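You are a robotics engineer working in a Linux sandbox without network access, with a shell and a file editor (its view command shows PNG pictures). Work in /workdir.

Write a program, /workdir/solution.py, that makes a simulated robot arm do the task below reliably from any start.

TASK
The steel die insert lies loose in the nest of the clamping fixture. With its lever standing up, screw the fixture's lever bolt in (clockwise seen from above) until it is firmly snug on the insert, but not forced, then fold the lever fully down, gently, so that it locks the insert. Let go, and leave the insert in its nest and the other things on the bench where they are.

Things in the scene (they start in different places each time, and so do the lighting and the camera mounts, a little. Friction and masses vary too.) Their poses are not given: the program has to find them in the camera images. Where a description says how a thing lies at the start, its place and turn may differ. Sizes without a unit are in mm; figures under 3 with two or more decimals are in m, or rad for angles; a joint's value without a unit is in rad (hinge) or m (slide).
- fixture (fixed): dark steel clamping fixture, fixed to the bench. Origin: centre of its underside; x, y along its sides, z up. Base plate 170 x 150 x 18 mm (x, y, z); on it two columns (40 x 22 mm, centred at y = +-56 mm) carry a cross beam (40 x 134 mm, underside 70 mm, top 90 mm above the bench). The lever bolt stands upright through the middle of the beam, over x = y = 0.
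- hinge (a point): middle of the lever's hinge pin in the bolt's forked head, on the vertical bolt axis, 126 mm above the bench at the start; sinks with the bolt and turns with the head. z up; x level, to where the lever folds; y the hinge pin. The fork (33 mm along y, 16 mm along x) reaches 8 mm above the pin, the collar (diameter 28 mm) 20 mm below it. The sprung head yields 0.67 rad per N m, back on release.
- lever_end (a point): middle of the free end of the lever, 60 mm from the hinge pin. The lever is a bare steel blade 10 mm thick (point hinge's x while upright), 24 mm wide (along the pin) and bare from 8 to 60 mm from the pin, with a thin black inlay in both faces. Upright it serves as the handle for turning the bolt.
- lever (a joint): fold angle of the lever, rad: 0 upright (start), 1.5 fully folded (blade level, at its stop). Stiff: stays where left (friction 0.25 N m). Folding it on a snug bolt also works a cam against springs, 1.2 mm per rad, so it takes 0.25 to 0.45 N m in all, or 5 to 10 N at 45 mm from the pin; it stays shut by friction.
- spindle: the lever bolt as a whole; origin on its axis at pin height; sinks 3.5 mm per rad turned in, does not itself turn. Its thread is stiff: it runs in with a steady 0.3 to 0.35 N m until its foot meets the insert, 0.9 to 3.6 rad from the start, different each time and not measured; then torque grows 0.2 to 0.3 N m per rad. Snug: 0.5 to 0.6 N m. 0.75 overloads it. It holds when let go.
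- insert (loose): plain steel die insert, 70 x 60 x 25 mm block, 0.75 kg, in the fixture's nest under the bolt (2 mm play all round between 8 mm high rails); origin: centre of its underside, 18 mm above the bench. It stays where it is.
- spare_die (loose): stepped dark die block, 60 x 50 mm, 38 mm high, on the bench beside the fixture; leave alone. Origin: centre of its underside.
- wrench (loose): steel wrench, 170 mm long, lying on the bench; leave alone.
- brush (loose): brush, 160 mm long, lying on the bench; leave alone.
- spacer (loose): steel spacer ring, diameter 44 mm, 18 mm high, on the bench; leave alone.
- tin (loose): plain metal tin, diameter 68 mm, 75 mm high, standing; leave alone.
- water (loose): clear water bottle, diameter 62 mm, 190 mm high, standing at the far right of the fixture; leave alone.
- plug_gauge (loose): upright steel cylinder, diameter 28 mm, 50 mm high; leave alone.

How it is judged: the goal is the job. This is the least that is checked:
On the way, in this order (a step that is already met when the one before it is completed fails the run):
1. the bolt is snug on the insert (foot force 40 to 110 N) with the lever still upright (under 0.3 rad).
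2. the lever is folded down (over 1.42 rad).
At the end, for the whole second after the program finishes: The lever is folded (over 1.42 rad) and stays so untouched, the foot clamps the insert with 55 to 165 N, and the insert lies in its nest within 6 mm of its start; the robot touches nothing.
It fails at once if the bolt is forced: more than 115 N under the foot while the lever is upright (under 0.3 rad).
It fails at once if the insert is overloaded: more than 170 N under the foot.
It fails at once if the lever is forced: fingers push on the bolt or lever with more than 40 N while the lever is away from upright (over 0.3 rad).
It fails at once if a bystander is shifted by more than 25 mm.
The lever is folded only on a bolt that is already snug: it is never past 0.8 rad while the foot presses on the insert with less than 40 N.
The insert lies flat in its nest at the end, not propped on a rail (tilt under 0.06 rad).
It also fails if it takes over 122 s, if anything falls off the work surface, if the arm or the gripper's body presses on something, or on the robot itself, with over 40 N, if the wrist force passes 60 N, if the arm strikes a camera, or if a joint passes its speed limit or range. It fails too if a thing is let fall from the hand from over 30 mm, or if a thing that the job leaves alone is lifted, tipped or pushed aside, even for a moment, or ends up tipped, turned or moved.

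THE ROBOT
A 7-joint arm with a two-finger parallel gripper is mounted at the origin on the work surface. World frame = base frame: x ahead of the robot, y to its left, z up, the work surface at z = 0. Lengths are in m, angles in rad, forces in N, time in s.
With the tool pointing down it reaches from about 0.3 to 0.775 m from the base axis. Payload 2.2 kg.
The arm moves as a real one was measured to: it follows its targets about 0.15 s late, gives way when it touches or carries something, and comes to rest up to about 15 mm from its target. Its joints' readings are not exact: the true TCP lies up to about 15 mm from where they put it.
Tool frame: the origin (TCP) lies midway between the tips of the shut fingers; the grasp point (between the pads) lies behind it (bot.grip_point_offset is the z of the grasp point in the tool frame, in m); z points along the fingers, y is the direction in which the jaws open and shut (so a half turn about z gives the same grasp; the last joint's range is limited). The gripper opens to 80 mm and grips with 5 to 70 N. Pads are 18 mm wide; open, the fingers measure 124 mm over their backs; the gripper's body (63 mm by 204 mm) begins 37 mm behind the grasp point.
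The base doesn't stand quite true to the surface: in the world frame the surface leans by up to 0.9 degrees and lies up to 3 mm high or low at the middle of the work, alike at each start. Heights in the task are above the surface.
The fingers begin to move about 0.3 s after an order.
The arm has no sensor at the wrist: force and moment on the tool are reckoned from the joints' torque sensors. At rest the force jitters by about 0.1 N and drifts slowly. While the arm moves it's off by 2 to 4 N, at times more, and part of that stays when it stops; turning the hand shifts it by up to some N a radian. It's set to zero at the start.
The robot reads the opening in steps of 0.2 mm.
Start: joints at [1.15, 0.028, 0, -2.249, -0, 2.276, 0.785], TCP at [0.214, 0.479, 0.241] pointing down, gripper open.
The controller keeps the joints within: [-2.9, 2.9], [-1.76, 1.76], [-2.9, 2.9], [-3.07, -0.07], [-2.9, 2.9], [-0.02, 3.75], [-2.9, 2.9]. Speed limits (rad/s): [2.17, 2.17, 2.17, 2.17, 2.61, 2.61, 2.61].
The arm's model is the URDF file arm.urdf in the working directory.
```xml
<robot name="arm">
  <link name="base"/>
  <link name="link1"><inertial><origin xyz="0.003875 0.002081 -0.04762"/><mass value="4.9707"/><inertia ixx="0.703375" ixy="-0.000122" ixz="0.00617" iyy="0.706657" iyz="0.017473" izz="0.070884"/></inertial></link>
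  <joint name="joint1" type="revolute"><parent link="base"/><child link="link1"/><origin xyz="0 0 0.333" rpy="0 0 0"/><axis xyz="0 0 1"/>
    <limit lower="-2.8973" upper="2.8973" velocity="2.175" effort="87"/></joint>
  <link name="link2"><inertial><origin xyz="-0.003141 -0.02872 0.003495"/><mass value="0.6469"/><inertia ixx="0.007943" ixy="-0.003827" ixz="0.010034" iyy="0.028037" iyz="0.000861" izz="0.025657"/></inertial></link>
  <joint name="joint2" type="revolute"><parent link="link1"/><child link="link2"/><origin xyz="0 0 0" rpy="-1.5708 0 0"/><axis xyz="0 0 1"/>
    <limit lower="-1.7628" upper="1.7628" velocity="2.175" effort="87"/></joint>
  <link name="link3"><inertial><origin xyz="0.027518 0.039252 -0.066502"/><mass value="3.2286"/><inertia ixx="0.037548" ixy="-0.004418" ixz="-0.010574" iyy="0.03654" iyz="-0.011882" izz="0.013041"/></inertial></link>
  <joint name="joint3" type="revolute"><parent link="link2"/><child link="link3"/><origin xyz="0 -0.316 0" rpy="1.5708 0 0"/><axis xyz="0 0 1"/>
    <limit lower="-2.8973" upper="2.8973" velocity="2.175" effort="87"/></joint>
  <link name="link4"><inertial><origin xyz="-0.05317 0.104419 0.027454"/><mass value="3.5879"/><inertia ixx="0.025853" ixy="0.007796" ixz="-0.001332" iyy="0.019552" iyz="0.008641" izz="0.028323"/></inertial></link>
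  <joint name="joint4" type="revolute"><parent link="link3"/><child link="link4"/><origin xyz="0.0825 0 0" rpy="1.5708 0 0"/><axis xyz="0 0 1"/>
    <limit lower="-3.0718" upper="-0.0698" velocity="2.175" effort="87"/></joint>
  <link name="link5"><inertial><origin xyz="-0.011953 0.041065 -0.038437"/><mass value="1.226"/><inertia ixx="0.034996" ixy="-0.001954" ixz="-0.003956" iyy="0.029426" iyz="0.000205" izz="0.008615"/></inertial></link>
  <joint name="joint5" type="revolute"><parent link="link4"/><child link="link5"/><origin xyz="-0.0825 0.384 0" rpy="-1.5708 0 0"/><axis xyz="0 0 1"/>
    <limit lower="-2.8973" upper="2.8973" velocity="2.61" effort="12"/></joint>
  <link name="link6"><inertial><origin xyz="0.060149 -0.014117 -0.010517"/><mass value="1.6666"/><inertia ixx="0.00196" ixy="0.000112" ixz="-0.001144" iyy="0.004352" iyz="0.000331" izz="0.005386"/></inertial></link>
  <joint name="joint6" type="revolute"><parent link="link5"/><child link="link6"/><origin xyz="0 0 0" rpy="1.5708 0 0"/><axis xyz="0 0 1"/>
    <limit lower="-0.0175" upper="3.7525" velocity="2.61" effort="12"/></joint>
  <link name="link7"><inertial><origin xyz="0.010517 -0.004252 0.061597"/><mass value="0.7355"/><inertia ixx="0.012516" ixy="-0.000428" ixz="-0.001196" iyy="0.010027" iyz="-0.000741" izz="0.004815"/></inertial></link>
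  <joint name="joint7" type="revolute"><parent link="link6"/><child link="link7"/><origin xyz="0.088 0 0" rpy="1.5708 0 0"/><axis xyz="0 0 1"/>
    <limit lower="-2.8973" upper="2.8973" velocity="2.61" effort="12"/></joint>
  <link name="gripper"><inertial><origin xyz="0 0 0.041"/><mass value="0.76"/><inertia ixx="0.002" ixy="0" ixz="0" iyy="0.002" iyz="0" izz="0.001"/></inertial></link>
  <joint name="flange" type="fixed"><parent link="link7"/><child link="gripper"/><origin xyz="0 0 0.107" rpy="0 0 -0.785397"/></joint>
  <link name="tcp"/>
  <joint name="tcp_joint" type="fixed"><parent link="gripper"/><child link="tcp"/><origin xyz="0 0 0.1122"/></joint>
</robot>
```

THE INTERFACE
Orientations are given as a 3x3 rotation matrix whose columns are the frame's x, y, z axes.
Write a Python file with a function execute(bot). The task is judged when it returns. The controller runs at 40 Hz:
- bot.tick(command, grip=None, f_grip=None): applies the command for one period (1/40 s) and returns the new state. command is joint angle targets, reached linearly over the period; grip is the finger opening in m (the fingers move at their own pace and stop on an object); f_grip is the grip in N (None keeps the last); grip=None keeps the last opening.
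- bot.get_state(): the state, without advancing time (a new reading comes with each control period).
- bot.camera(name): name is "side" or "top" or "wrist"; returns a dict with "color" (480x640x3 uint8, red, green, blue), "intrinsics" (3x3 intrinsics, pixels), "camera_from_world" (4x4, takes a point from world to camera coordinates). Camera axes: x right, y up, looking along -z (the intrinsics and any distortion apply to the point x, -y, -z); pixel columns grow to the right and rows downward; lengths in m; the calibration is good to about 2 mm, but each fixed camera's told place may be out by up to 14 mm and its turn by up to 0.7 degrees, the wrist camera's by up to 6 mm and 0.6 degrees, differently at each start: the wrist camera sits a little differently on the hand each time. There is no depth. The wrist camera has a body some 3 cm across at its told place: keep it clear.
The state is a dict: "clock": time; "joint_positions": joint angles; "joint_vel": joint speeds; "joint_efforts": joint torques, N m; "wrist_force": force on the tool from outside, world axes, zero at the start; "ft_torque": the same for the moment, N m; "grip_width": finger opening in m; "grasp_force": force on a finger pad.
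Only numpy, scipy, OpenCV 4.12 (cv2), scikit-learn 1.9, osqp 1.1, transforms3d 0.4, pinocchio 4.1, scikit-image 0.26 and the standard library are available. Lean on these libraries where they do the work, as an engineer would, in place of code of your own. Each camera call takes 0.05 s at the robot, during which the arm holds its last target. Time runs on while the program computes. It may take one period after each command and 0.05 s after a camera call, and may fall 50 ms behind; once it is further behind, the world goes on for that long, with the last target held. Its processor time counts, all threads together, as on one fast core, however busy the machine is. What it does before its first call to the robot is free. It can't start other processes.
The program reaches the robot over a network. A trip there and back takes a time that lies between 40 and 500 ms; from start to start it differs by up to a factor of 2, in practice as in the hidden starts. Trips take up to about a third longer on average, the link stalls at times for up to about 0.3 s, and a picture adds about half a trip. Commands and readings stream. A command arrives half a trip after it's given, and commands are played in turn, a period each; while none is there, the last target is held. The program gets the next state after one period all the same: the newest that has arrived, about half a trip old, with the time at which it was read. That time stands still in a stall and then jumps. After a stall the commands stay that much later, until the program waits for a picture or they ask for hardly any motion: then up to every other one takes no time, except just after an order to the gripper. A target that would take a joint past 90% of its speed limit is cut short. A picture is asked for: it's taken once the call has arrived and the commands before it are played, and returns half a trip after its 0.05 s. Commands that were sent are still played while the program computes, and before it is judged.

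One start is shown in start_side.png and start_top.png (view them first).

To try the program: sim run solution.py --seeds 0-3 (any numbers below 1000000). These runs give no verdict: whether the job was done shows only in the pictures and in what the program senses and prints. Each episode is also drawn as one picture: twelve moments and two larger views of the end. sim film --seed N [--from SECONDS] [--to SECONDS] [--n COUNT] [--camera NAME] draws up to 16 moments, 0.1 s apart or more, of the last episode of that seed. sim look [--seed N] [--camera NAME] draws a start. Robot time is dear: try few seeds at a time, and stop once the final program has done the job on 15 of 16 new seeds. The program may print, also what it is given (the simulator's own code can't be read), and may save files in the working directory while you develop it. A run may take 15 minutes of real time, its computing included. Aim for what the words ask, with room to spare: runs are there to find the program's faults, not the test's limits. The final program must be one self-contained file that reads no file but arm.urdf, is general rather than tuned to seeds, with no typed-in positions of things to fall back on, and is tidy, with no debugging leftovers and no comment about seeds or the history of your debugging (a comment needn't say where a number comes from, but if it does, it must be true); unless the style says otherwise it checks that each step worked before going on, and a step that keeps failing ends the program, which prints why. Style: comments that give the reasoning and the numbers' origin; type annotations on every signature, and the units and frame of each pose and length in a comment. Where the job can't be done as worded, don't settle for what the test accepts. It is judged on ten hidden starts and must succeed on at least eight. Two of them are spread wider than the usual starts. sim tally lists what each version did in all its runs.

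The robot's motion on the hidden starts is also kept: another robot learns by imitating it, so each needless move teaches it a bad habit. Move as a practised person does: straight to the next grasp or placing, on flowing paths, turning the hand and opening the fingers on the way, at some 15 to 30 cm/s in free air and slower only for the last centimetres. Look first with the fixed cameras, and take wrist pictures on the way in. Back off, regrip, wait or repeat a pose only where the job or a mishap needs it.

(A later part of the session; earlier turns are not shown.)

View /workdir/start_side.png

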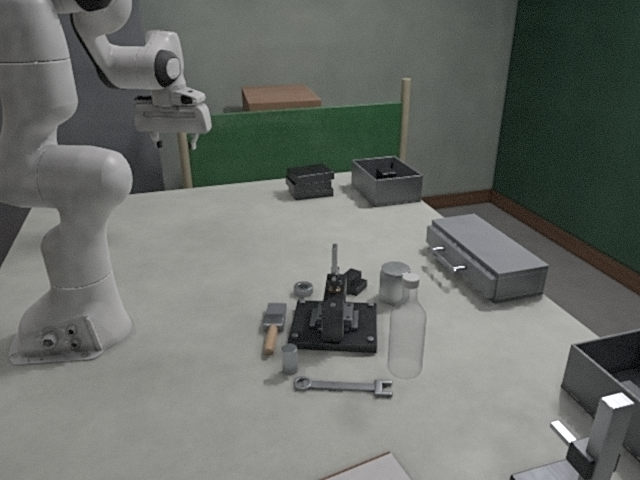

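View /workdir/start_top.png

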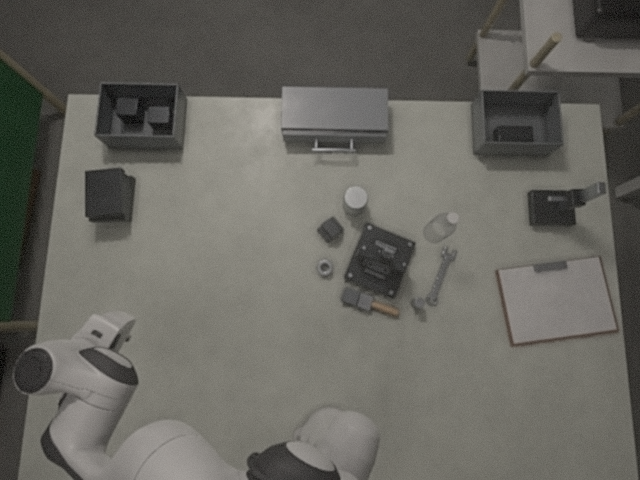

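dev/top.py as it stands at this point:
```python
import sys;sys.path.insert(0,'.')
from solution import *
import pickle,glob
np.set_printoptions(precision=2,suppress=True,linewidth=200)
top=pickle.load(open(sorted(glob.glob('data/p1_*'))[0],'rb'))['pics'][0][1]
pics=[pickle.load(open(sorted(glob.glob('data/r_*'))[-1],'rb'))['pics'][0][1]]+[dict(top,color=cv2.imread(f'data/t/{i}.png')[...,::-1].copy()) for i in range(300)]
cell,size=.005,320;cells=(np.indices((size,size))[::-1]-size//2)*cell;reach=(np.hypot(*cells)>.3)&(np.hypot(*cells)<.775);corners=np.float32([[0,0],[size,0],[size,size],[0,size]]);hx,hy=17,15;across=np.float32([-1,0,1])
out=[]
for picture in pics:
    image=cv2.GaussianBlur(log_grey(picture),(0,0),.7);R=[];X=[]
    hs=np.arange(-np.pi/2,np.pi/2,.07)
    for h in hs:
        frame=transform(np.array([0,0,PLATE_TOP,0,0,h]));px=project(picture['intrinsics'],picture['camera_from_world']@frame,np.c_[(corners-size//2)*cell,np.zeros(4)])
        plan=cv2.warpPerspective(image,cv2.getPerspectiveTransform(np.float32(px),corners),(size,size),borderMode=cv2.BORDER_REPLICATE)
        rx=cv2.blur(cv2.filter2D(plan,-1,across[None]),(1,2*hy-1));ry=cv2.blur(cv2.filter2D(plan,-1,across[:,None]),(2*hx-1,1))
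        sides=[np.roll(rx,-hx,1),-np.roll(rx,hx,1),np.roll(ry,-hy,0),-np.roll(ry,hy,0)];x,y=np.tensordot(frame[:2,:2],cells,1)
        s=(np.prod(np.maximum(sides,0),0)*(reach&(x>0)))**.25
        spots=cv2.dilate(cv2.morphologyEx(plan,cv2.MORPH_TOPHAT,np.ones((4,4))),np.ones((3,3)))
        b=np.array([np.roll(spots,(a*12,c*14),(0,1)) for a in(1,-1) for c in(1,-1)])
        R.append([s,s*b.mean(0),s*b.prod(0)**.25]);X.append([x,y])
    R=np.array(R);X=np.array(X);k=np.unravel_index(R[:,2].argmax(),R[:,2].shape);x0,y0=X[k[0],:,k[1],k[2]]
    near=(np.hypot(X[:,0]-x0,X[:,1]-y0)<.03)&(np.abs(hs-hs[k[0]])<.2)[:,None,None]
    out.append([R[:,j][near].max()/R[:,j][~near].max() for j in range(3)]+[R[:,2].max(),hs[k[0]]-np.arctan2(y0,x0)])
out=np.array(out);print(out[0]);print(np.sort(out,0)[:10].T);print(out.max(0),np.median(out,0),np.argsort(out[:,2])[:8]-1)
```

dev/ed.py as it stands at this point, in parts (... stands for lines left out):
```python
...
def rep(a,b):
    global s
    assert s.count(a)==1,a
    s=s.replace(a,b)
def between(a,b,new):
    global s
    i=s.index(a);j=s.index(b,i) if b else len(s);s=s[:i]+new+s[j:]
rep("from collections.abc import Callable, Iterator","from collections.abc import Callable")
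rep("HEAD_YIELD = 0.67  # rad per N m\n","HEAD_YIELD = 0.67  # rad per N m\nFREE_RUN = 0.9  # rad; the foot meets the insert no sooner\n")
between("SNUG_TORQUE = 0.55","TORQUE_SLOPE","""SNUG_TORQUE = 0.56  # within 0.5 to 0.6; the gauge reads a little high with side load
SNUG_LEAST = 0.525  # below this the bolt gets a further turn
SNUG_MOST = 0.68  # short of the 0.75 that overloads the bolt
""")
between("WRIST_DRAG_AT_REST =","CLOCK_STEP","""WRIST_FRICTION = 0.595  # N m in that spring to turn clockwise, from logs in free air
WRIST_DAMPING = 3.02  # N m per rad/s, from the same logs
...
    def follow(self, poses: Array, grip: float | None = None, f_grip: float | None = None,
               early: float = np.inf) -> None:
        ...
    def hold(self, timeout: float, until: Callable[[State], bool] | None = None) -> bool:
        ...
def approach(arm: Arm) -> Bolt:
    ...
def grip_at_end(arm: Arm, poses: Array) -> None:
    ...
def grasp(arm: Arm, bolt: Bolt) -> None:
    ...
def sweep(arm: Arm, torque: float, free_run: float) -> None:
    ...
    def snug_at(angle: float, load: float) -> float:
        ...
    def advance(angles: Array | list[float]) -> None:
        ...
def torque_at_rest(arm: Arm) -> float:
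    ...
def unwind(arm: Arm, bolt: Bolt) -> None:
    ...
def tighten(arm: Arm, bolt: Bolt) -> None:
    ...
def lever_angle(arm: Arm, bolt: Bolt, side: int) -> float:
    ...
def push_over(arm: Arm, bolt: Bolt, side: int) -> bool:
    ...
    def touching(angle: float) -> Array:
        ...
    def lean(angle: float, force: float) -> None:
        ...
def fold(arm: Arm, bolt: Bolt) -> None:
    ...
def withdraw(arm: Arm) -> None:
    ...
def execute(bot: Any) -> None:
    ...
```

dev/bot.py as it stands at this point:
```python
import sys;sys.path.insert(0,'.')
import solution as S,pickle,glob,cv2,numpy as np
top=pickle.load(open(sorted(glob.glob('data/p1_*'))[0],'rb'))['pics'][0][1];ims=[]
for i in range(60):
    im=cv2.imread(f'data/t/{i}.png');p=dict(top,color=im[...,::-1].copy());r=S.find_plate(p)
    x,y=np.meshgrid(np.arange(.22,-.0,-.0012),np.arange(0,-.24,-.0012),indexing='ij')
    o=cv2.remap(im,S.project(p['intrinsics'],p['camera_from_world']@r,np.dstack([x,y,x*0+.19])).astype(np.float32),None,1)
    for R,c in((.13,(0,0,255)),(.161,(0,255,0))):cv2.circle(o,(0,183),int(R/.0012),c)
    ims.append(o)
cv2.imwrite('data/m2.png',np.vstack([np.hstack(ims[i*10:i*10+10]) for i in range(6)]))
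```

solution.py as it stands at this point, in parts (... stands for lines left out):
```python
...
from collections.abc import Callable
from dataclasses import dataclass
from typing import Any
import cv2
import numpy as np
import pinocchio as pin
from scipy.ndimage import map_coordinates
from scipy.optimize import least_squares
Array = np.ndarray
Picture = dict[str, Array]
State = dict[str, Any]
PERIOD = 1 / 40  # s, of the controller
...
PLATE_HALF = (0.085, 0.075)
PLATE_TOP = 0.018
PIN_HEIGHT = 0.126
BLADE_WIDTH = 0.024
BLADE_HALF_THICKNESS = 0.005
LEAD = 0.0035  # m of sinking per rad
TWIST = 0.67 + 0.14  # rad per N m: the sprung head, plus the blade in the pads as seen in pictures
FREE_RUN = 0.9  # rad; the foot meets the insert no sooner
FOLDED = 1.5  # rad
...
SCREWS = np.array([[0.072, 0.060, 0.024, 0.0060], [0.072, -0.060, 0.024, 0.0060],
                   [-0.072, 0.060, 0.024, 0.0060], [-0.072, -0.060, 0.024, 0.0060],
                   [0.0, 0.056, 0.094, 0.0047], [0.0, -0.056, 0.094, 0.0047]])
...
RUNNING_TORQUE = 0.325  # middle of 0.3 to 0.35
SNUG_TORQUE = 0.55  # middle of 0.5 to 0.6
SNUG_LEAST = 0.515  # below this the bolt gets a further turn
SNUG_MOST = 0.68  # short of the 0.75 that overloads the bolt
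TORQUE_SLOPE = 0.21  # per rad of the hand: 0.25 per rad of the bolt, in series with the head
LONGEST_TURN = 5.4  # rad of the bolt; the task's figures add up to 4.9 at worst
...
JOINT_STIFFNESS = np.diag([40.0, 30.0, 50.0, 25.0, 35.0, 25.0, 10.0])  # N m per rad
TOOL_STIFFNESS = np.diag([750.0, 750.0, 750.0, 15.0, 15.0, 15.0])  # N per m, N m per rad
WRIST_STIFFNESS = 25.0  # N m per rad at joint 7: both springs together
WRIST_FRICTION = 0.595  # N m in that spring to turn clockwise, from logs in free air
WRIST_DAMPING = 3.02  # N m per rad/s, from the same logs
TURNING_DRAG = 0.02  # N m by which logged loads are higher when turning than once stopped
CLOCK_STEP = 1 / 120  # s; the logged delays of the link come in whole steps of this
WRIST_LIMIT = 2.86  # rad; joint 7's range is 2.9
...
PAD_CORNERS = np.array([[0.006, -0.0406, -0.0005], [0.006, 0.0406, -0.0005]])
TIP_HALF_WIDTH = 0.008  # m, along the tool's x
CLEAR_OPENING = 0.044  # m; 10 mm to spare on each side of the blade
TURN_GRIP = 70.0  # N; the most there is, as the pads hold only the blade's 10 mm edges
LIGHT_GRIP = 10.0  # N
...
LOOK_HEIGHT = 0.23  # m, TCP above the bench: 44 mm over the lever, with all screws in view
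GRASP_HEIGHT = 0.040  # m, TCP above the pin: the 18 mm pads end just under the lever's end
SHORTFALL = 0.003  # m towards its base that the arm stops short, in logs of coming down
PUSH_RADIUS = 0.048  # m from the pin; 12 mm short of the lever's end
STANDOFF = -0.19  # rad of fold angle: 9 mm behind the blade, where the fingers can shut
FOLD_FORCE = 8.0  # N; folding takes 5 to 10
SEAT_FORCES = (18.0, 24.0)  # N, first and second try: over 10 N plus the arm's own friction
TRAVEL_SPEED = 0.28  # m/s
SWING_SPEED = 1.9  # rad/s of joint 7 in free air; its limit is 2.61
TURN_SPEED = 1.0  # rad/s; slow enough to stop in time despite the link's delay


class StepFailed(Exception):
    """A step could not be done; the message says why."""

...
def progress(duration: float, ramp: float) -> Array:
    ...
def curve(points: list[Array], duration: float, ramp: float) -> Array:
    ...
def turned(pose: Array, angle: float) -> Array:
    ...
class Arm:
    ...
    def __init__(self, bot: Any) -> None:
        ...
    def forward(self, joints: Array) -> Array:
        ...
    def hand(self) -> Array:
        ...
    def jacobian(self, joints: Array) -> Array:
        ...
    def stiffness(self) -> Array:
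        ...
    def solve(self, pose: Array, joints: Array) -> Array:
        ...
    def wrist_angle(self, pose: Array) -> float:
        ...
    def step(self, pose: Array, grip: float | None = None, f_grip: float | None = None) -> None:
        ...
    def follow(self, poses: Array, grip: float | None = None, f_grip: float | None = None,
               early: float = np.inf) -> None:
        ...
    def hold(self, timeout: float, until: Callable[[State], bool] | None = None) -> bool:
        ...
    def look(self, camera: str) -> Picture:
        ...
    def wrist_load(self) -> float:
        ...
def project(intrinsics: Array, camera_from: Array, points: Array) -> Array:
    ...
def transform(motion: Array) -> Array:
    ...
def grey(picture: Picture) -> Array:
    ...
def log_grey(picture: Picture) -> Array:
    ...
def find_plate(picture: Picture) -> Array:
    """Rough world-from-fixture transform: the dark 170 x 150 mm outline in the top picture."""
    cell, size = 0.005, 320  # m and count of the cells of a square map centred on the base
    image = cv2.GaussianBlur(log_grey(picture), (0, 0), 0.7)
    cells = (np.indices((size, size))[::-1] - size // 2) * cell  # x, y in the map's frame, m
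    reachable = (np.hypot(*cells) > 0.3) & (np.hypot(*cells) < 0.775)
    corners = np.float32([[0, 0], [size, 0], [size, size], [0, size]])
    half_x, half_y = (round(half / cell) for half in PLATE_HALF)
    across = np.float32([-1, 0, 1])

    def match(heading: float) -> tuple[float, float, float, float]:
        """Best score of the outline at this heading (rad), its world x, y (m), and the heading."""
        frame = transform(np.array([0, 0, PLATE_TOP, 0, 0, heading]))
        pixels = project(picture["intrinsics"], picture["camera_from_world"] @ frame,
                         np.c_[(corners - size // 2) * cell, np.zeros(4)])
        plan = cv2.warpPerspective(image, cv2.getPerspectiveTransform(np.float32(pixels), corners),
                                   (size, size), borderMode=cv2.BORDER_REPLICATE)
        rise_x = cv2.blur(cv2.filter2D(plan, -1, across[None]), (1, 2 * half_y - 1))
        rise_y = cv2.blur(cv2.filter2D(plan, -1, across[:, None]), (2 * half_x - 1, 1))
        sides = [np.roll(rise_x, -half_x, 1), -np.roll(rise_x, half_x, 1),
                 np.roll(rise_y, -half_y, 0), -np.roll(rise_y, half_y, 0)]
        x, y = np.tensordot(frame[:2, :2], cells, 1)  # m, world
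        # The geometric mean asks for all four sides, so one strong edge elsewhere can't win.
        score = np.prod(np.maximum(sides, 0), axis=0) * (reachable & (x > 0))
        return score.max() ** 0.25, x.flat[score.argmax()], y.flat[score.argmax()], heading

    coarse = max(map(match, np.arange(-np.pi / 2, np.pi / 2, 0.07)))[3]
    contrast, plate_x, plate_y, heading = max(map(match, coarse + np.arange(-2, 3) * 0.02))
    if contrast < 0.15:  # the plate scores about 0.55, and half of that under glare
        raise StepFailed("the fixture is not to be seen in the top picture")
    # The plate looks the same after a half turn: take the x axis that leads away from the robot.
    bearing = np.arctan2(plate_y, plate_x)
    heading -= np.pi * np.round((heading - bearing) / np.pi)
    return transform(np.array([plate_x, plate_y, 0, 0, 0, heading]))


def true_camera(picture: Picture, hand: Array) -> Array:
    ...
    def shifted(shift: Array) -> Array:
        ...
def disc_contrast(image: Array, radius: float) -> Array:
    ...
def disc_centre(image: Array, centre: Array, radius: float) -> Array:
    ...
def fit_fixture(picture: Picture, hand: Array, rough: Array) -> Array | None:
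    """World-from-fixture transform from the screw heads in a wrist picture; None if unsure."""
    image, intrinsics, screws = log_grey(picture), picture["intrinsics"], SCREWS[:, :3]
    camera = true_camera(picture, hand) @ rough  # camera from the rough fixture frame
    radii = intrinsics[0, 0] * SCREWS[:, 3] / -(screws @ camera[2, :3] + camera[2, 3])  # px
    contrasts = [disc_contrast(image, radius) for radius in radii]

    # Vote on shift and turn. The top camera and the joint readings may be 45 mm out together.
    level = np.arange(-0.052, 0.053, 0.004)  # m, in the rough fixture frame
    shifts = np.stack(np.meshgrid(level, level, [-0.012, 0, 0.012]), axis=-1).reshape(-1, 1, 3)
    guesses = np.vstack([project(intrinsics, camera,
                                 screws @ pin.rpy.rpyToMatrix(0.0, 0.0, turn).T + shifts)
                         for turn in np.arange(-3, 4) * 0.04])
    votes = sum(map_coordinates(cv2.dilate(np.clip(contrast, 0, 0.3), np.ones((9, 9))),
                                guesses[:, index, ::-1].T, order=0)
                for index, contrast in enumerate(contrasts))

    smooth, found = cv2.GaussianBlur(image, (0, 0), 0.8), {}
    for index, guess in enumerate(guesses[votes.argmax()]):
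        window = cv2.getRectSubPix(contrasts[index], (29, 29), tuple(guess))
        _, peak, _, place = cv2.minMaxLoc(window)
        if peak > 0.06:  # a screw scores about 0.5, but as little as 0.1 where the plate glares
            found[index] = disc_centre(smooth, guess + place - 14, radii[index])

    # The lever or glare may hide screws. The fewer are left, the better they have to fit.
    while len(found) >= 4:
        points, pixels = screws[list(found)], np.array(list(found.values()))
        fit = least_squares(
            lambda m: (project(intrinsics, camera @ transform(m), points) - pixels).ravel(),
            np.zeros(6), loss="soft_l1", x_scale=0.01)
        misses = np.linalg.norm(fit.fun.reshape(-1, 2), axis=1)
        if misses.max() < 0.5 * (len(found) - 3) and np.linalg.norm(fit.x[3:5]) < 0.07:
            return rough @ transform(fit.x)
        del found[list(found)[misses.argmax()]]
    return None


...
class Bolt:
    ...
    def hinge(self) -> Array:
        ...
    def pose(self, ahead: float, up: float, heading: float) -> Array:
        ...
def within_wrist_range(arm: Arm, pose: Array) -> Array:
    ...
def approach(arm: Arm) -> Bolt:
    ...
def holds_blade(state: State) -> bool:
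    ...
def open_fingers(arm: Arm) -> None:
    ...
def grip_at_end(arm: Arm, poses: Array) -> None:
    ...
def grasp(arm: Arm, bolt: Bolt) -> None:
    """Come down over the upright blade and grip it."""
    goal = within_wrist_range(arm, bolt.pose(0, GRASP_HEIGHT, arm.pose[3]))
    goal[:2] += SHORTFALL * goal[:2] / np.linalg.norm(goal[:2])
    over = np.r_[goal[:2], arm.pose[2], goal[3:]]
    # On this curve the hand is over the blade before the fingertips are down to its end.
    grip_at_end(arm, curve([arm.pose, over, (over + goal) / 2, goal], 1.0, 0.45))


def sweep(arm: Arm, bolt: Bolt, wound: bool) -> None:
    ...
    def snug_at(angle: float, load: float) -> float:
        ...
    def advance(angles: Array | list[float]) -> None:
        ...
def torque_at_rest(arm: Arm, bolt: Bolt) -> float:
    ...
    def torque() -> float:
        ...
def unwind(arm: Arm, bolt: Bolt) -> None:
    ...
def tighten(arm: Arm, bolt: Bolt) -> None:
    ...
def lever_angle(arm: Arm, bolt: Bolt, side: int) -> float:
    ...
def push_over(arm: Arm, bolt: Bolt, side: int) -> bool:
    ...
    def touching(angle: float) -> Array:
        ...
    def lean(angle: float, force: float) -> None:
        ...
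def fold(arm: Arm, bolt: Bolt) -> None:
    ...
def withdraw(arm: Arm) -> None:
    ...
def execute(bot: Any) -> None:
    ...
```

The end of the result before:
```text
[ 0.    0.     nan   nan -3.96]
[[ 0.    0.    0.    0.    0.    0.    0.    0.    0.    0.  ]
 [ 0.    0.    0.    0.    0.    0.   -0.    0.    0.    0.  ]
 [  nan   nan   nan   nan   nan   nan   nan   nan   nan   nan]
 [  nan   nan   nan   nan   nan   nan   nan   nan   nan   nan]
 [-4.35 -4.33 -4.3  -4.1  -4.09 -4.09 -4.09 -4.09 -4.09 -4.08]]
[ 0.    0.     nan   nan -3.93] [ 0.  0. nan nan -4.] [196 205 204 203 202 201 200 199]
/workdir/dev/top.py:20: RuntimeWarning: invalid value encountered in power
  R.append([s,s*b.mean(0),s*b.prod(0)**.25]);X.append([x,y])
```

```bash
cd /workdir; sed -i 's/np.ones((4,4))/np.ones((5,5))/' dev/top.py; python dev/top.py; sed -i 's/spots=cv2.dilate(cv2.morphologyEx(plan,cv2.MORPH_TOPHAT,np.ones((5,5))),np.ones((3,3)))/ring=np.ones((5,5),np.uint8);ring[1:4,1:4]=0;ring[::4,::4]=0;spots=cv2.dilate(np.maximum(plan-cv2.dilate(plan,ring),0),np.ones((3,3)))+.02/' dev/top.py; python dev/top.py
```

```text
[ 0.89  2.93  5.46  0.14 -0.79]
[[ 0.89  1.03  1.06  1.1   1.11  1.11  1.13  1.18  1.21  1.26]
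 [ 1.89  1.93  1.93  2.76  2.8   2.81  2.89  2.91  2.93  2.93]
 [ 1.93  2.63  3.36  3.5   3.5   4.26  4.28  4.43  4.44  4.56]
 [ 0.11  0.13  0.13  0.14  0.14  0.14  0.14  0.14  0.15  0.15]
 [-0.87 -0.86 -0.83 -0.83 -0.82 -0.82 -0.79 -0.77 -0.76 -0.76]]
[ 2.54  5.32 13.05  0.63  0.95] [ 1.98  4.12  8.2   0.3  -0.03] [ 79  61 284 199  78 274  14  80]
[ 0.89  4.07  8.24  0.12 -0.79]
[[ 0.89  1.03  1.06  1.1   1.11  1.11  1.13  1.18  1.21  1.26]
 [ 1.73  1.8   1.93  2.3   2.46  2.52  2.78  2.82  2.89  2.9 ]
 [ 2.42  3.56  3.62  5.15  5.28  5.61  5.62  5.91  5.97  6.03]
 [ 0.04  0.07  0.08  0.09  0.09  0.1   0.1   0.1   0.1   0.1 ]
 [-0.87 -0.86 -0.83 -0.83 -0.82 -0.82 -0.79 -0.77 -0.76 -0.76]]
[ 2.54  6.22 14.14  0.4   0.89] [ 1.96  4.08  9.41  0.2  -0.04] [ 79 159 199  69 138  72  41 193]
```

```bash
cd /workdir; cat > dev/ed7.py <<'E'
exec(open('dev/ed.py').read().split('rep("from coll')[0])
rep('"""Rough world-from-fixture transform: the dark 170 x 150 mm outline in the top picture."""','"""Rough world-from-fixture transform, from the dark plate and its screws in the top picture."""')
rep("""    across = np.float32([-1, 0, 1])
""","""    screw_cells = np.round(SCREWS[:4, :2] / cell).astype(int)
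    across = np.float32([-1, 0, 1])
    ring = np.ones((5, 5), np.uint8)  # the cells round a screw head
    ring[1:4, 1:4] = ring[::4, ::4] = 0
""")
rep("Best score of the outline at","Best score of the plate at")
between("        x, y = np.tensordot(frame","        return score.max()","""        bright = cv2.dilate(np.maximum(plan - cv2.dilate(plan, ring), 0), np.ones((3, 3)))
        # The 0.02 keeps one screw lost in glare from ruling the plate out.
        heads = [np.roll(bright + 0.02, -place, (1, 0)) for place in screw_cells]
        x, y = np.tensordot(frame[:2, :2], cells, 1)  # m, world
        # A product asks for all four sides and screws, so strong edges elsewhere can't win.
        score = np.prod(np.maximum(sides + heads, 0), axis=0) * (reachable & (x > 0))
""")
rep("    if contrast < 0.15:  # the plate scores about 0.55, and half of that under glare","    if contrast < 0.02:  # the plate scores about 0.2, and as little as 0.04 in poor light")
rep("""The top camera and the joint readings may be 45 mm out together.
    level = np.arange(-0.052, 0.053, 0.004)""","""Top camera and joints may be 45 mm out together; search twice that.
    level = np.arange(-0.092, 0.093, 0.004)""")
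rep("""    grip_at_end(arm, curve([arm.pose, over, (over + goal) / 2, goal], 1.0, 0.45))""","""    cruise = (np.linalg.norm(over[:3] - arm.pose[:3]) + over[2] - goal[2]) / DESCENT_SPEED
    grip_at_end(arm, curve([arm.pose, over, (over + goal) / 2, goal], cruise + 0.45, 0.45))""")
rep("SWING_SPEED =","DESCENT_SPEED = 0.14  # m/s, for the last centimetres down to the blade\nSWING_SPEED =")
open('solution.py','w').write(s)
E
python dev/ed7.py; awk 'length>100' solution.py; python - <<'E'
import solution as S,pickle,glob,cv2,numpy as np,time
np.set_printoptions(precision=4,suppress=True,linewidth=200)
class Fake:
    def get_state(s): return {'joint_positions':np.array([1.15,0.028,0,-2.249,0,2.276,.785])}
arm=S.Arm(Fake());fs=sorted(glob.glob('data/r_*'))
for f in fs:
    d=pickle.load(open(f,'rb'));t=time.process_time();r=S.find_plate(d['pics'][0][1]);t1=time.process_time();_,c,s=d['pics'][1];F=S.fit_fixture(c,arm.forward(s['joint_positions']),r)
    print(None if F is None else ((F[:3,3]-r[:3,3])*1e3,d['fix'] is not None and np.linalg.norm(F[:3,3]-d['fix'][:3,3]).round(4)),round(t1-t,2),round(time.process_time()-t1,2))
bad=S.transform(np.array([.4924,.2164,0,0,0,-.411]))
for _,c,s in d['pics'][1:4]:
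    F=S.fit_fixture(c,arm.forward(s['joint_positions']),bad);print('from the bad guess',None if F is None else F[:3,3])
top=d['pics'][0][1];top=pickle.load(open(sorted(glob.glob('data/p1_*'))[0],'rb'))['pics'][0][1];ims=[]
for i in list(range(180,297))+[79,159,69]:
    im=cv2.imread(f'data/t/{i}.png');p=dict(top,color=im[...,::-1].copy());r=S.find_plate(p)
    uv=S.project(p['intrinsics'],p['camera_from_world']@r,np.array([[.085,.075,.018],[-.085,.075,.018],[-.085,-.075,.018],[.085,-.075,.018]]))
    c=uv.mean(0).astype(int);im=cv2.resize(im[c[1]-48:c[1]+48,c[0]-48:c[0]+48],None,fx=1.4,fy=1.4);u=((uv-c+48.25)*1.4).astype(np.int32)
    cv2.polylines(im,[u],False,(0,0,255));ims.append(im)
cv2.imwrite('data/m3.png',np.vstack([np.hstack(ims[i*15:i*15+15]) for i in range(8)]))
E
```

View /workdir/data/m3.png

```text
(array([-0.8655, -5.8686,  8.617 ]), np.float64(0.0001)) 0.26 0.06
(array([-7.1409, -5.1848,  8.2329]), np.float64(0.0)) 0.31 0.06
(array([6.0908, 7.3977, 8.5441]), np.float64(0.0002)) 0.29 0.06
(array([ 16.5948, -21.486 ,   8.2484]), np.float64(0.0)) 0.3 0.06
(array([-6.705 , -9.9646,  8.8018]), np.float64(0.0)) 0.3 0.06
(array([ 22.7401, -12.8358,   8.3876]), np.float64(0.0001)) 0.29 0.06
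(array([10.4844,  7.6208,  8.1788]), np.float64(0.0001)) 0.26 0.06
(array([16.1215, -7.4286,  9.5804]), np.float64(0.0)) 0.26 0.06
(array([-0.4769, -2.1603,  8.5468]), np.float64(0.0)) 0.28 0.06
(array([7.1772, 5.8296, 7.5442]), np.float64(0.0029)) 0.28 0.06
(array([-6.2298, -7.3964,  8.3657]), np.float64(0.0)) 0.31 0.06
(array([ 8.9713, -3.2655,  8.4122]), np.float64(0.0)) 0.29 0.06
(array([  6.3809, -14.7369,   8.8744]), False) 0.28 0.05
from the bad guess [0.5541 0.1756 0.009 ]
from the bad guess [0.5514 0.1722 0.0081]
from the bad guess [0.5572 0.1729 0.0071]
```

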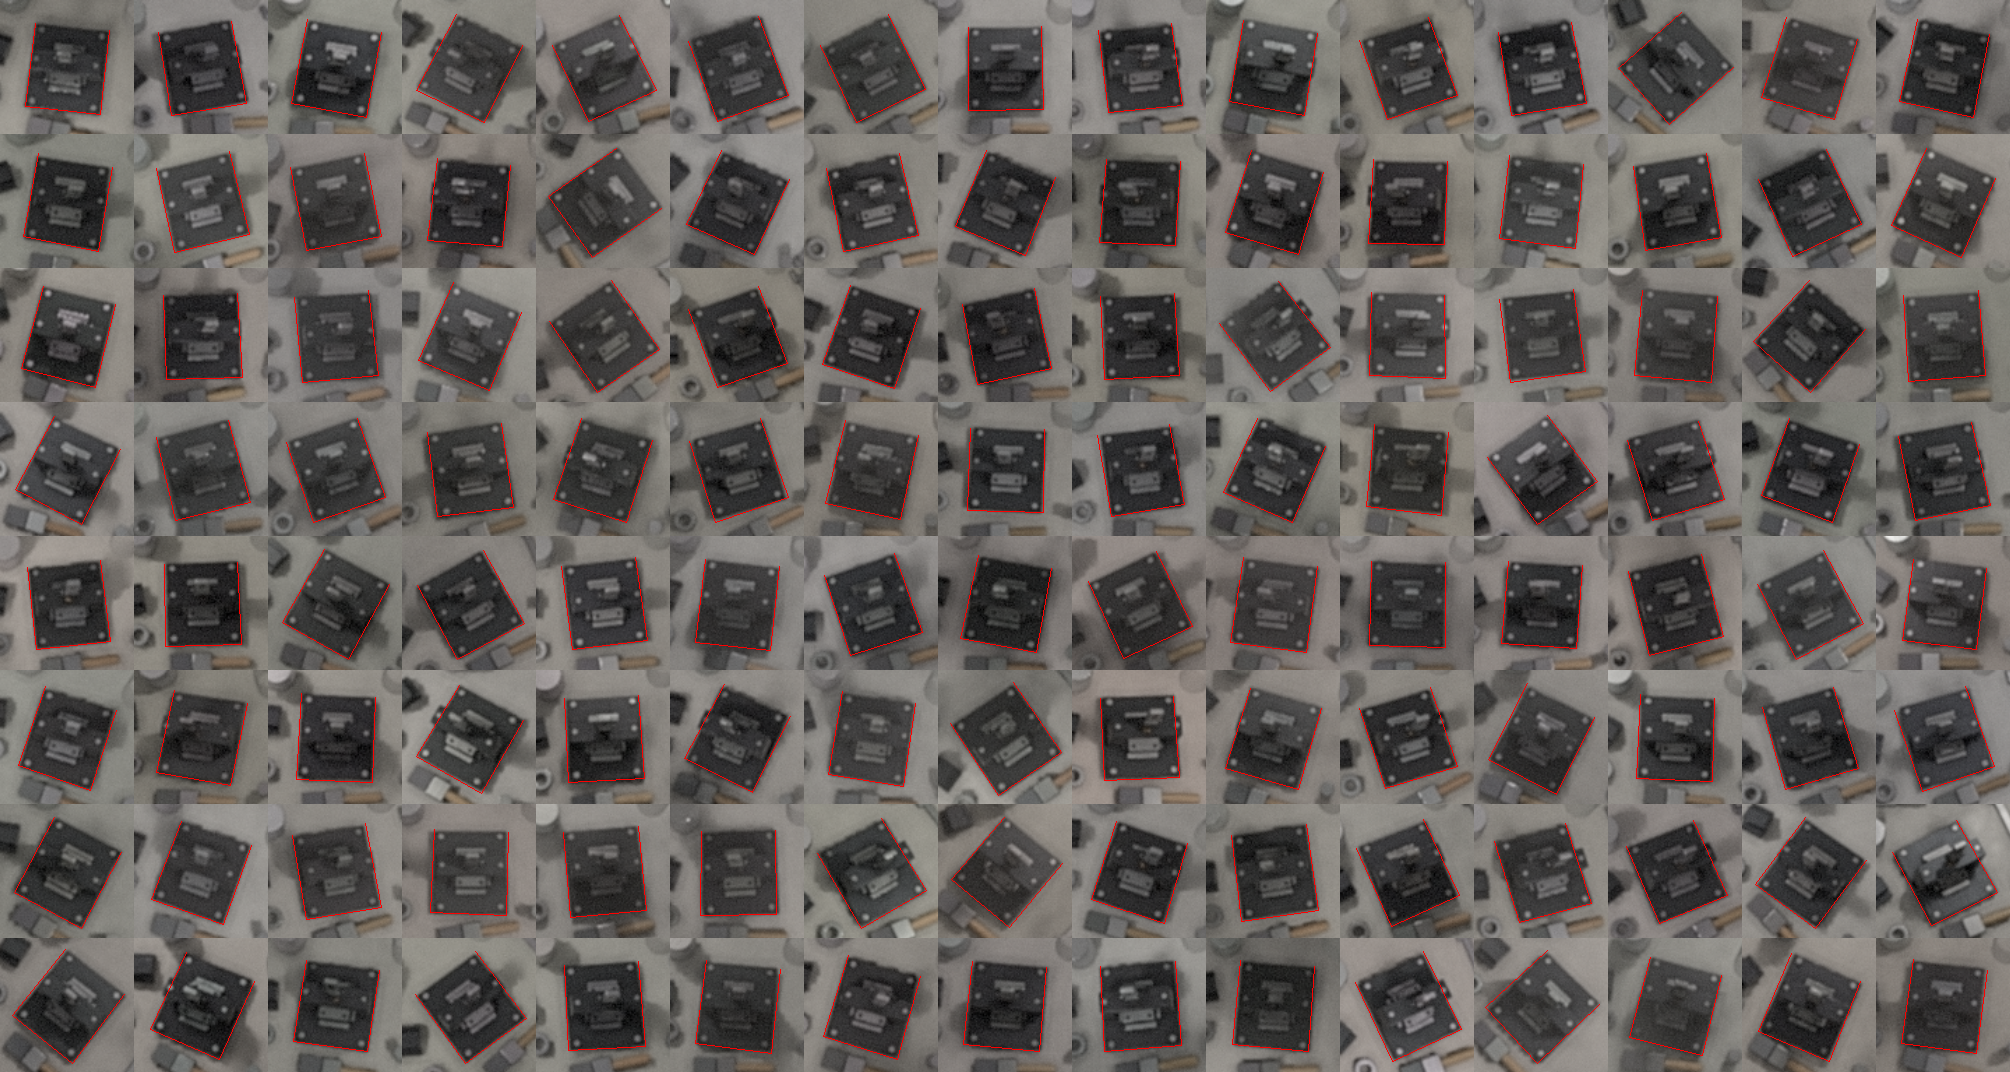

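```bash
cd /workdir; sim run solution.py --seeds 2002 | grep -v drawn; sim run solution.py --seeds 3000-3007 | grep -v "drawn\|printed"
```

```text
seed 2002: ran (22.67 s, 0.41 s of it while the program computed)
  peaks (forces smoothed over 0.04 s; joint_speed as a share of its limit): {'wrist_N': 17.38, 'joint_speed': 0.72}
  printed:
    Bolt turned in 4.00 rad, torque 0.473 N m.
    Bolt turned in 4.26 rad, torque 0.603 N m.
    Lever folded to 1.51 rad.
1 run
seed 3000: ran (18.67 s, 0.35 s of it while the program computed)
  peaks (forces smoothed over 0.04 s; joint_speed as a share of its limit): {'wrist_N': 17.04, 'joint_speed': 0.59}
    Bolt turned in 4.30 rad, torque 0.557 N m.
    Lever folded to 1.51 rad.
seed 3001: ran (17.67 s, 0.39 s of it while the program computed)
  peaks (forces smoothed over 0.04 s; joint_speed as a share of its limit): {'wrist_N': 15.93, 'joint_speed': 0.5}
    Bolt turned in 2.77 rad, torque 0.563 N m.
    Lever folded to 1.52 rad.
seed 3002: ran (16.08 s, 0.35 s of it while the program computed)
  peaks (forces smoothed over 0.04 s; joint_speed as a share of its limit): {'wrist_N': 14.79, 'joint_speed': 0.66}
    Bolt turned in 2.40 rad, torque 0.533 N m.
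    Lever folded to 1.50 rad.
seed 3003: ran (16.92 s, 0.4 s of it while the program computed)
  peaks (forces smoothed over 0.04 s; joint_speed as a share of its limit): {'wrist_N': 15.32, 'joint_speed': 0.75}
    Bolt turned in 2.83 rad, torque 0.551 N m.
    Lever folded to 1.53 rad.
seed 3004: ran (15.94 s, 0.41 s of it while the program computed)
  peaks (forces smoothed over 0.04 s; joint_speed as a share of its limit): {'wrist_N': 15.05, 'joint_speed': 0.64}
    Bolt turned in 2.17 rad, torque 0.538 N m.
    Lever folded to 1.55 rad.
seed 3005: ran (16.02 s, 0.36 s of it while the program computed)
  peaks (forces smoothed over 0.04 s; joint_speed as a share of its limit): {'wrist_N': 15.36, 'joint_speed': 0.74}
    Bolt turned in 2.82 rad, torque 0.535 N m.
    Lever folded to 1.51 rad.
seed 3006: ran (18.48 s, 0.36 s of it while the program computed)
  peaks (forces smoothed over 0.04 s; joint_speed as a share of its limit): {'wrist_N': 17.16, 'joint_speed': 0.5}
    Bolt turned in 4.17 rad, torque 0.564 N m.
    Lever folded to 1.52 rad.
seed 3007: ran (17.12 s, 0.39 s of it while the program computed)
  peaks (forces smoothed over 0.04 s; joint_speed as a share of its limit): {'wrist_N': 16.02, 'joint_speed': 0.74}
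    Bolt turned in 3.55 rad, torque 0.557 N m.
    Lever folded to 1.52 rad.
8 run
```

```bash
cd /workdir; sim run solution.py --seeds 3008-3015 | grep -v "drawn\|printed"; python - <<'E'
import cv2,numpy as np,glob
fs=sorted(glob.glob('pics/film_*_30[01]?.png'),key=lambda f:f[-8:]);print(len(fs))
ims=[cv2.resize(cv2.imread(f)[675:,:600],None,fx=.8,fy=.8,interpolation=cv2.INTER_AREA) for f in fs]
cv2.imwrite('data/m.png',np.vstack([np.hstack(ims[i:i+4]) for i in range(0,16,4)]))
# first against last side view, to reveal any bystander that moved
ims=[]
for f in fs:
    a=cv2.imread(f);ims.append(cv2.resize(np.hstack([a[70:200,90:230],a[520:650,990:1130]]),None,fx=1.75,fy=1.75,interpolation=cv2.INTER_CUBIC))
cv2.imwrite('data/m2.png',np.vstack([np.hstack(ims[i:i+4]) for i in range(0,16,4)]))
E
sim tally solution.py
```

View /workdir/data/m.png

View /workdir/data/m2.png

```text
seed 3008: ran (18.75 s, 0.41 s of it while the program computed)
  peaks (forces smoothed over 0.04 s; joint_speed as a share of its limit): {'wrist_N': 16.68, 'joint_speed': 0.62}
    Bolt turned in 4.13 rad, torque 0.583 N m.
    Lever folded to 1.52 rad.
seed 3009: ran (22.96 s, 0.39 s of it while the program computed)
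  peaks (forces smoothed over 0.04 s; joint_speed as a share of its limit): {'wrist_N': 16.8, 'joint_speed': 0.72}
    Bolt turned in 2.29 rad, torque 0.455 N m.
    Bolt turned in 2.64 rad, torque 0.588 N m.
    Lever folded to 1.52 rad.
seed 3010: ran (16.82 s, 0.41 s of it while the program computed)
  peaks (forces smoothed over 0.04 s; joint_speed as a share of its limit): {'wrist_N': 16.26, 'joint_speed': 0.54}
    Bolt turned in 2.00 rad, torque 0.535 N m.
    Lever folded to 1.53 rad.
seed 3011: ran (16.22 s, 0.42 s of it while the program computed)
  peaks (forces smoothed over 0.04 s; joint_speed as a share of its limit): {'wrist_N': 15.77, 'joint_speed': 0.73}
    Bolt turned in 2.47 rad, torque 0.541 N m.
    Lever folded to 1.53 rad.
seed 3012: ran (23.19 s, 0.37 s of it while the program computed)
  peaks (forces smoothed over 0.04 s; joint_speed as a share of its limit): {'wrist_N': 14.91, 'joint_speed': 0.72}
    Bolt turned in 2.44 rad, torque 0.308 N m.
    Bolt turned in 3.48 rad, torque 0.542 N m.
    Lever folded to 1.49 rad.
seed 3013: ran (17.23 s, 0.37 s of it while the program computed)
  peaks (forces smoothed over 0.04 s; joint_speed as a share of its limit): {'wrist_N': 15.78, 'joint_speed': 0.52}
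    Bolt turned in 3.14 rad, torque 0.569 N m.
    Lever folded to 1.53 rad.
seed 3014: ran (19.34 s, 0.39 s of it while the program computed)
  peaks (forces smoothed over 0.04 s; joint_speed as a share of its limit): {'wrist_N': 16.18, 'joint_speed': 0.59}
    Bolt turned in 4.20 rad, torque 0.556 N m.
    Lever folded to 1.52 rad.
seed 3015: ran (17.92 s, 0.37 s of it while the program computed)
  peaks (forces smoothed over 0.04 s; joint_speed as a share of its limit): {'wrist_N': 16.02, 'joint_speed': 0.64}
    Bolt turned in 3.60 rad, torque 0.563 N m.
    Lever folded to 1.52 rad.
8 run
16
version 1, dev/probe0.py: 2 runs, on seeds 0-1; peak wrist force 0 N, highest fall 0 mm, largest shift of a thing to be left alone 0 mm
version 2, dev/probe1.py: 3 runs, on seeds 0-2; peak wrist force 1 N, highest fall 0 mm, largest shift of a thing to be left alone 0 mm
version 3, dev/logrun.py: 1 runs, on seeds 0; peak wrist force 20 N, highest fall 0 mm, largest shift of a thing to be left alone 0 mm
version 4, dev/logrun.py: 9 runs, on seeds 1-3,23,25,35,41,44,2002; peak wrist force 18 N, highest fall 0 mm, largest shift of a thing to be left alone 0 mm
version 5, dev/faults.py: 1 runs, on seeds 8; peak wrist force 35 N, highest fall 0 mm, largest shift of a thing to be left alone 0 mm
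version 6, dev/regrip.py: 2 runs, on seeds 2,5; peak wrist force 16 N, highest fall 0 mm, largest shift of a thing to be left alone 0 mm
version 7, solution.py: 8 runs, on seeds 1000-1007; peak wrist force 18 N, highest fall 0 mm, largest shift of a thing to be left alone 0 mm
version 8, solution.py: 8 runs, on seeds 2000-2007; peak wrist force 17 N, highest fall 0 mm, largest shift of a thing to be left alone 0 mm
version 9, solution.py as it stands: 17 runs, on seeds 2002,3000-3015; peak wrist force 17 N, highest fall 0 mm, largest shift of a thing to be left alone 0 mm
```

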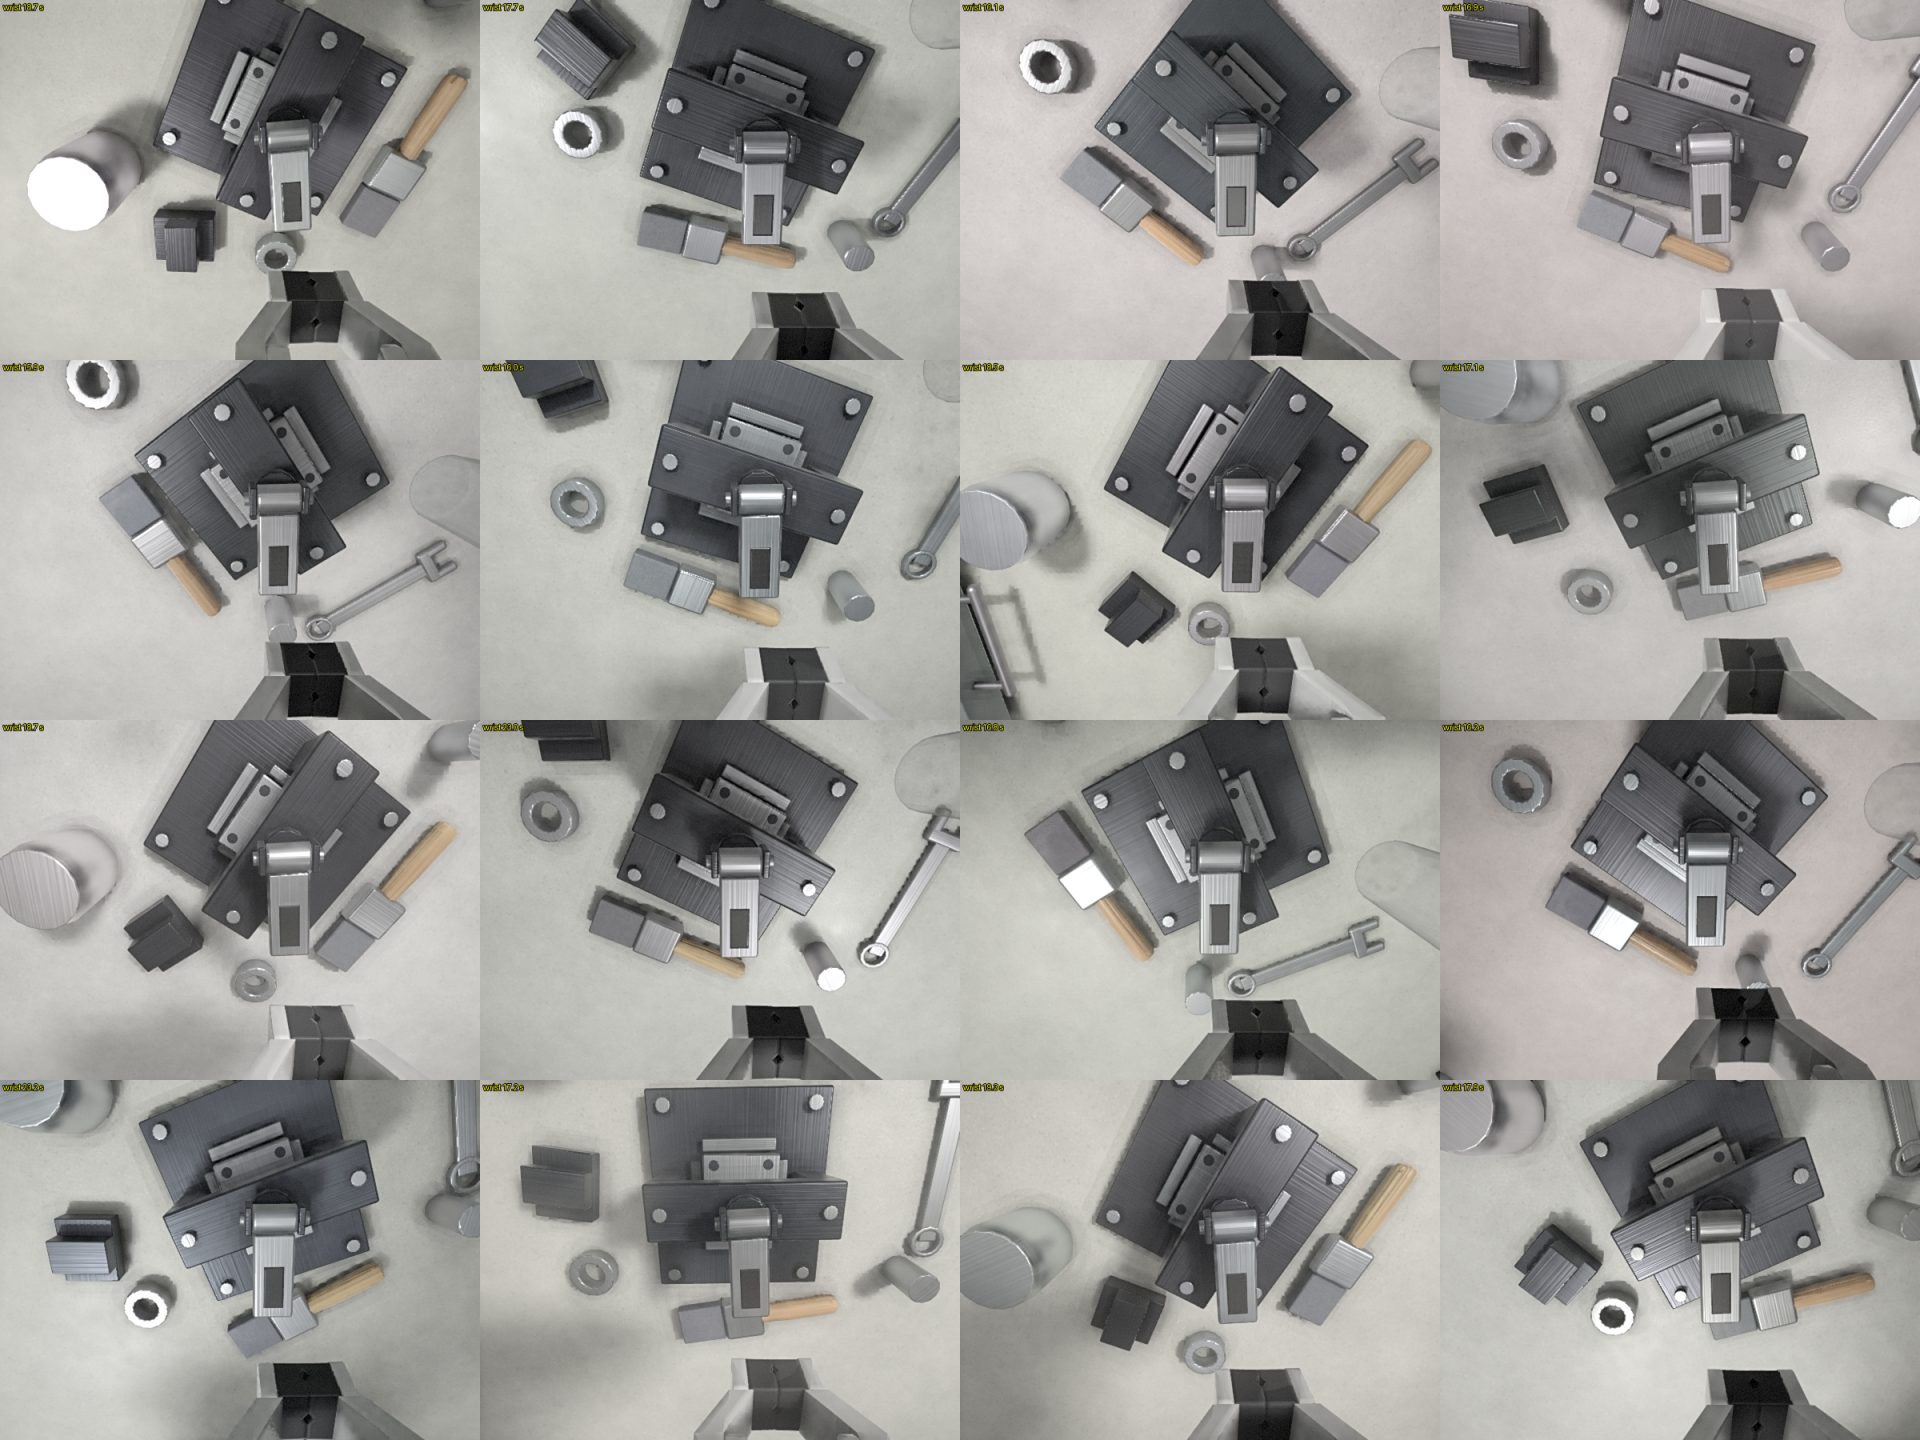

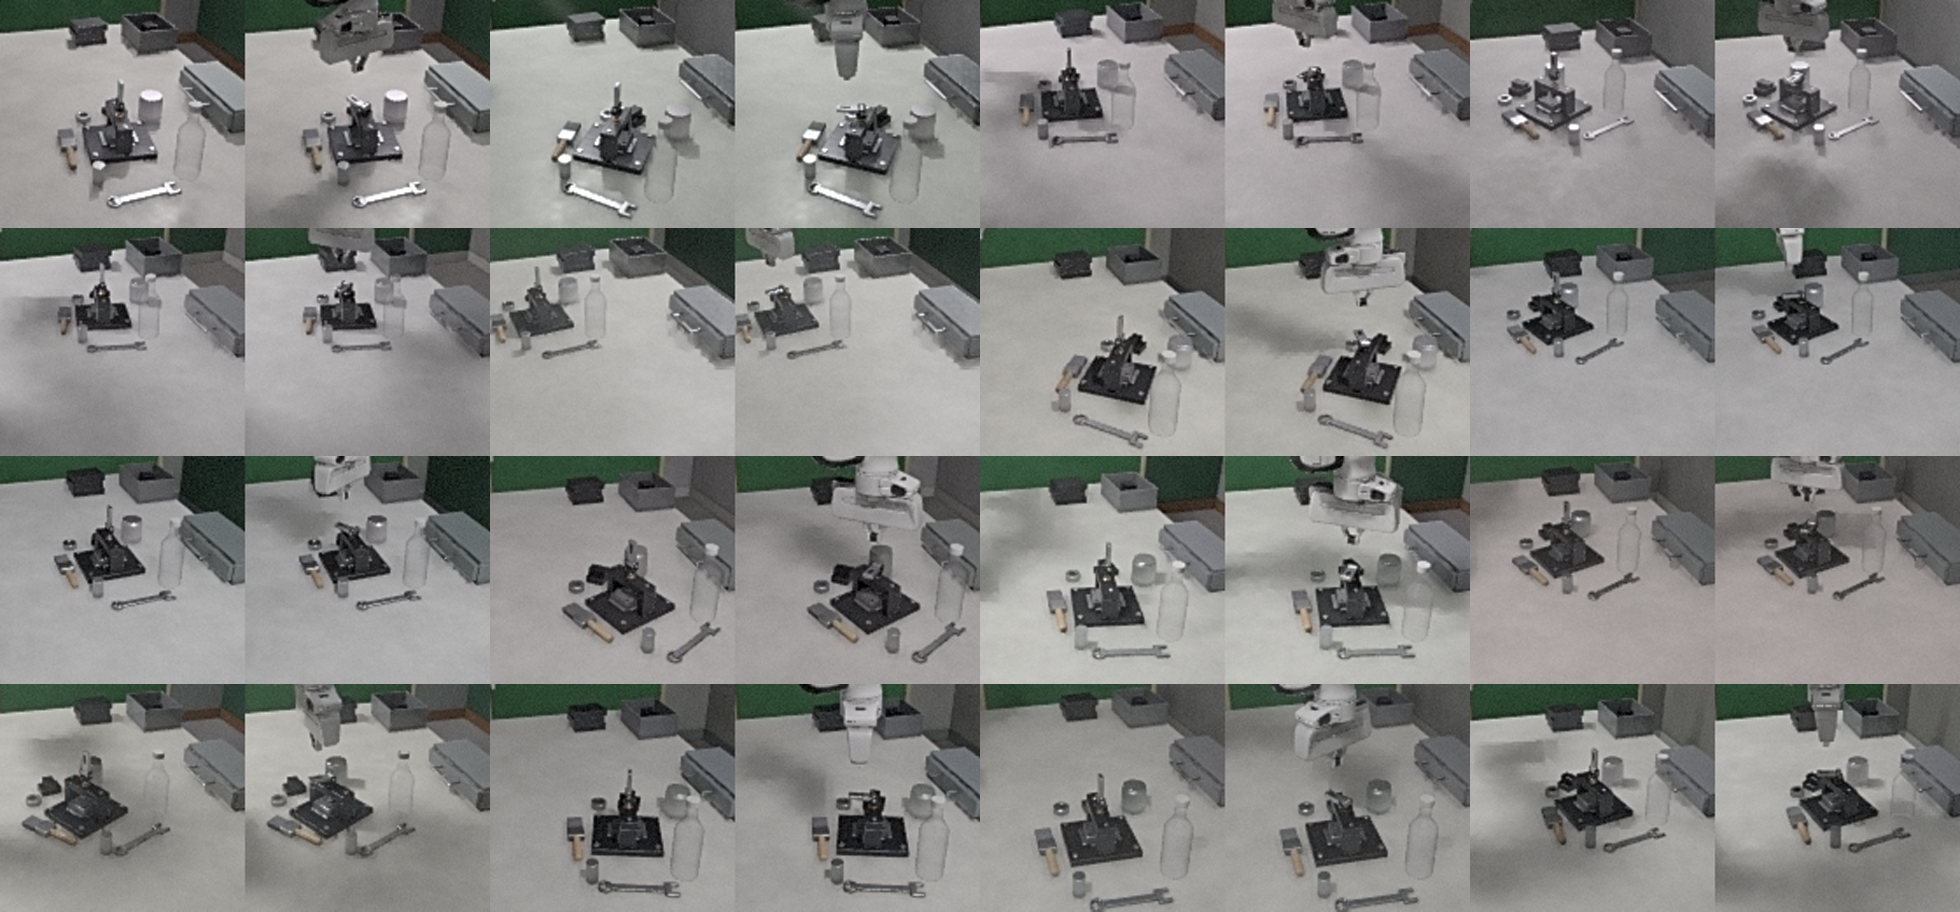

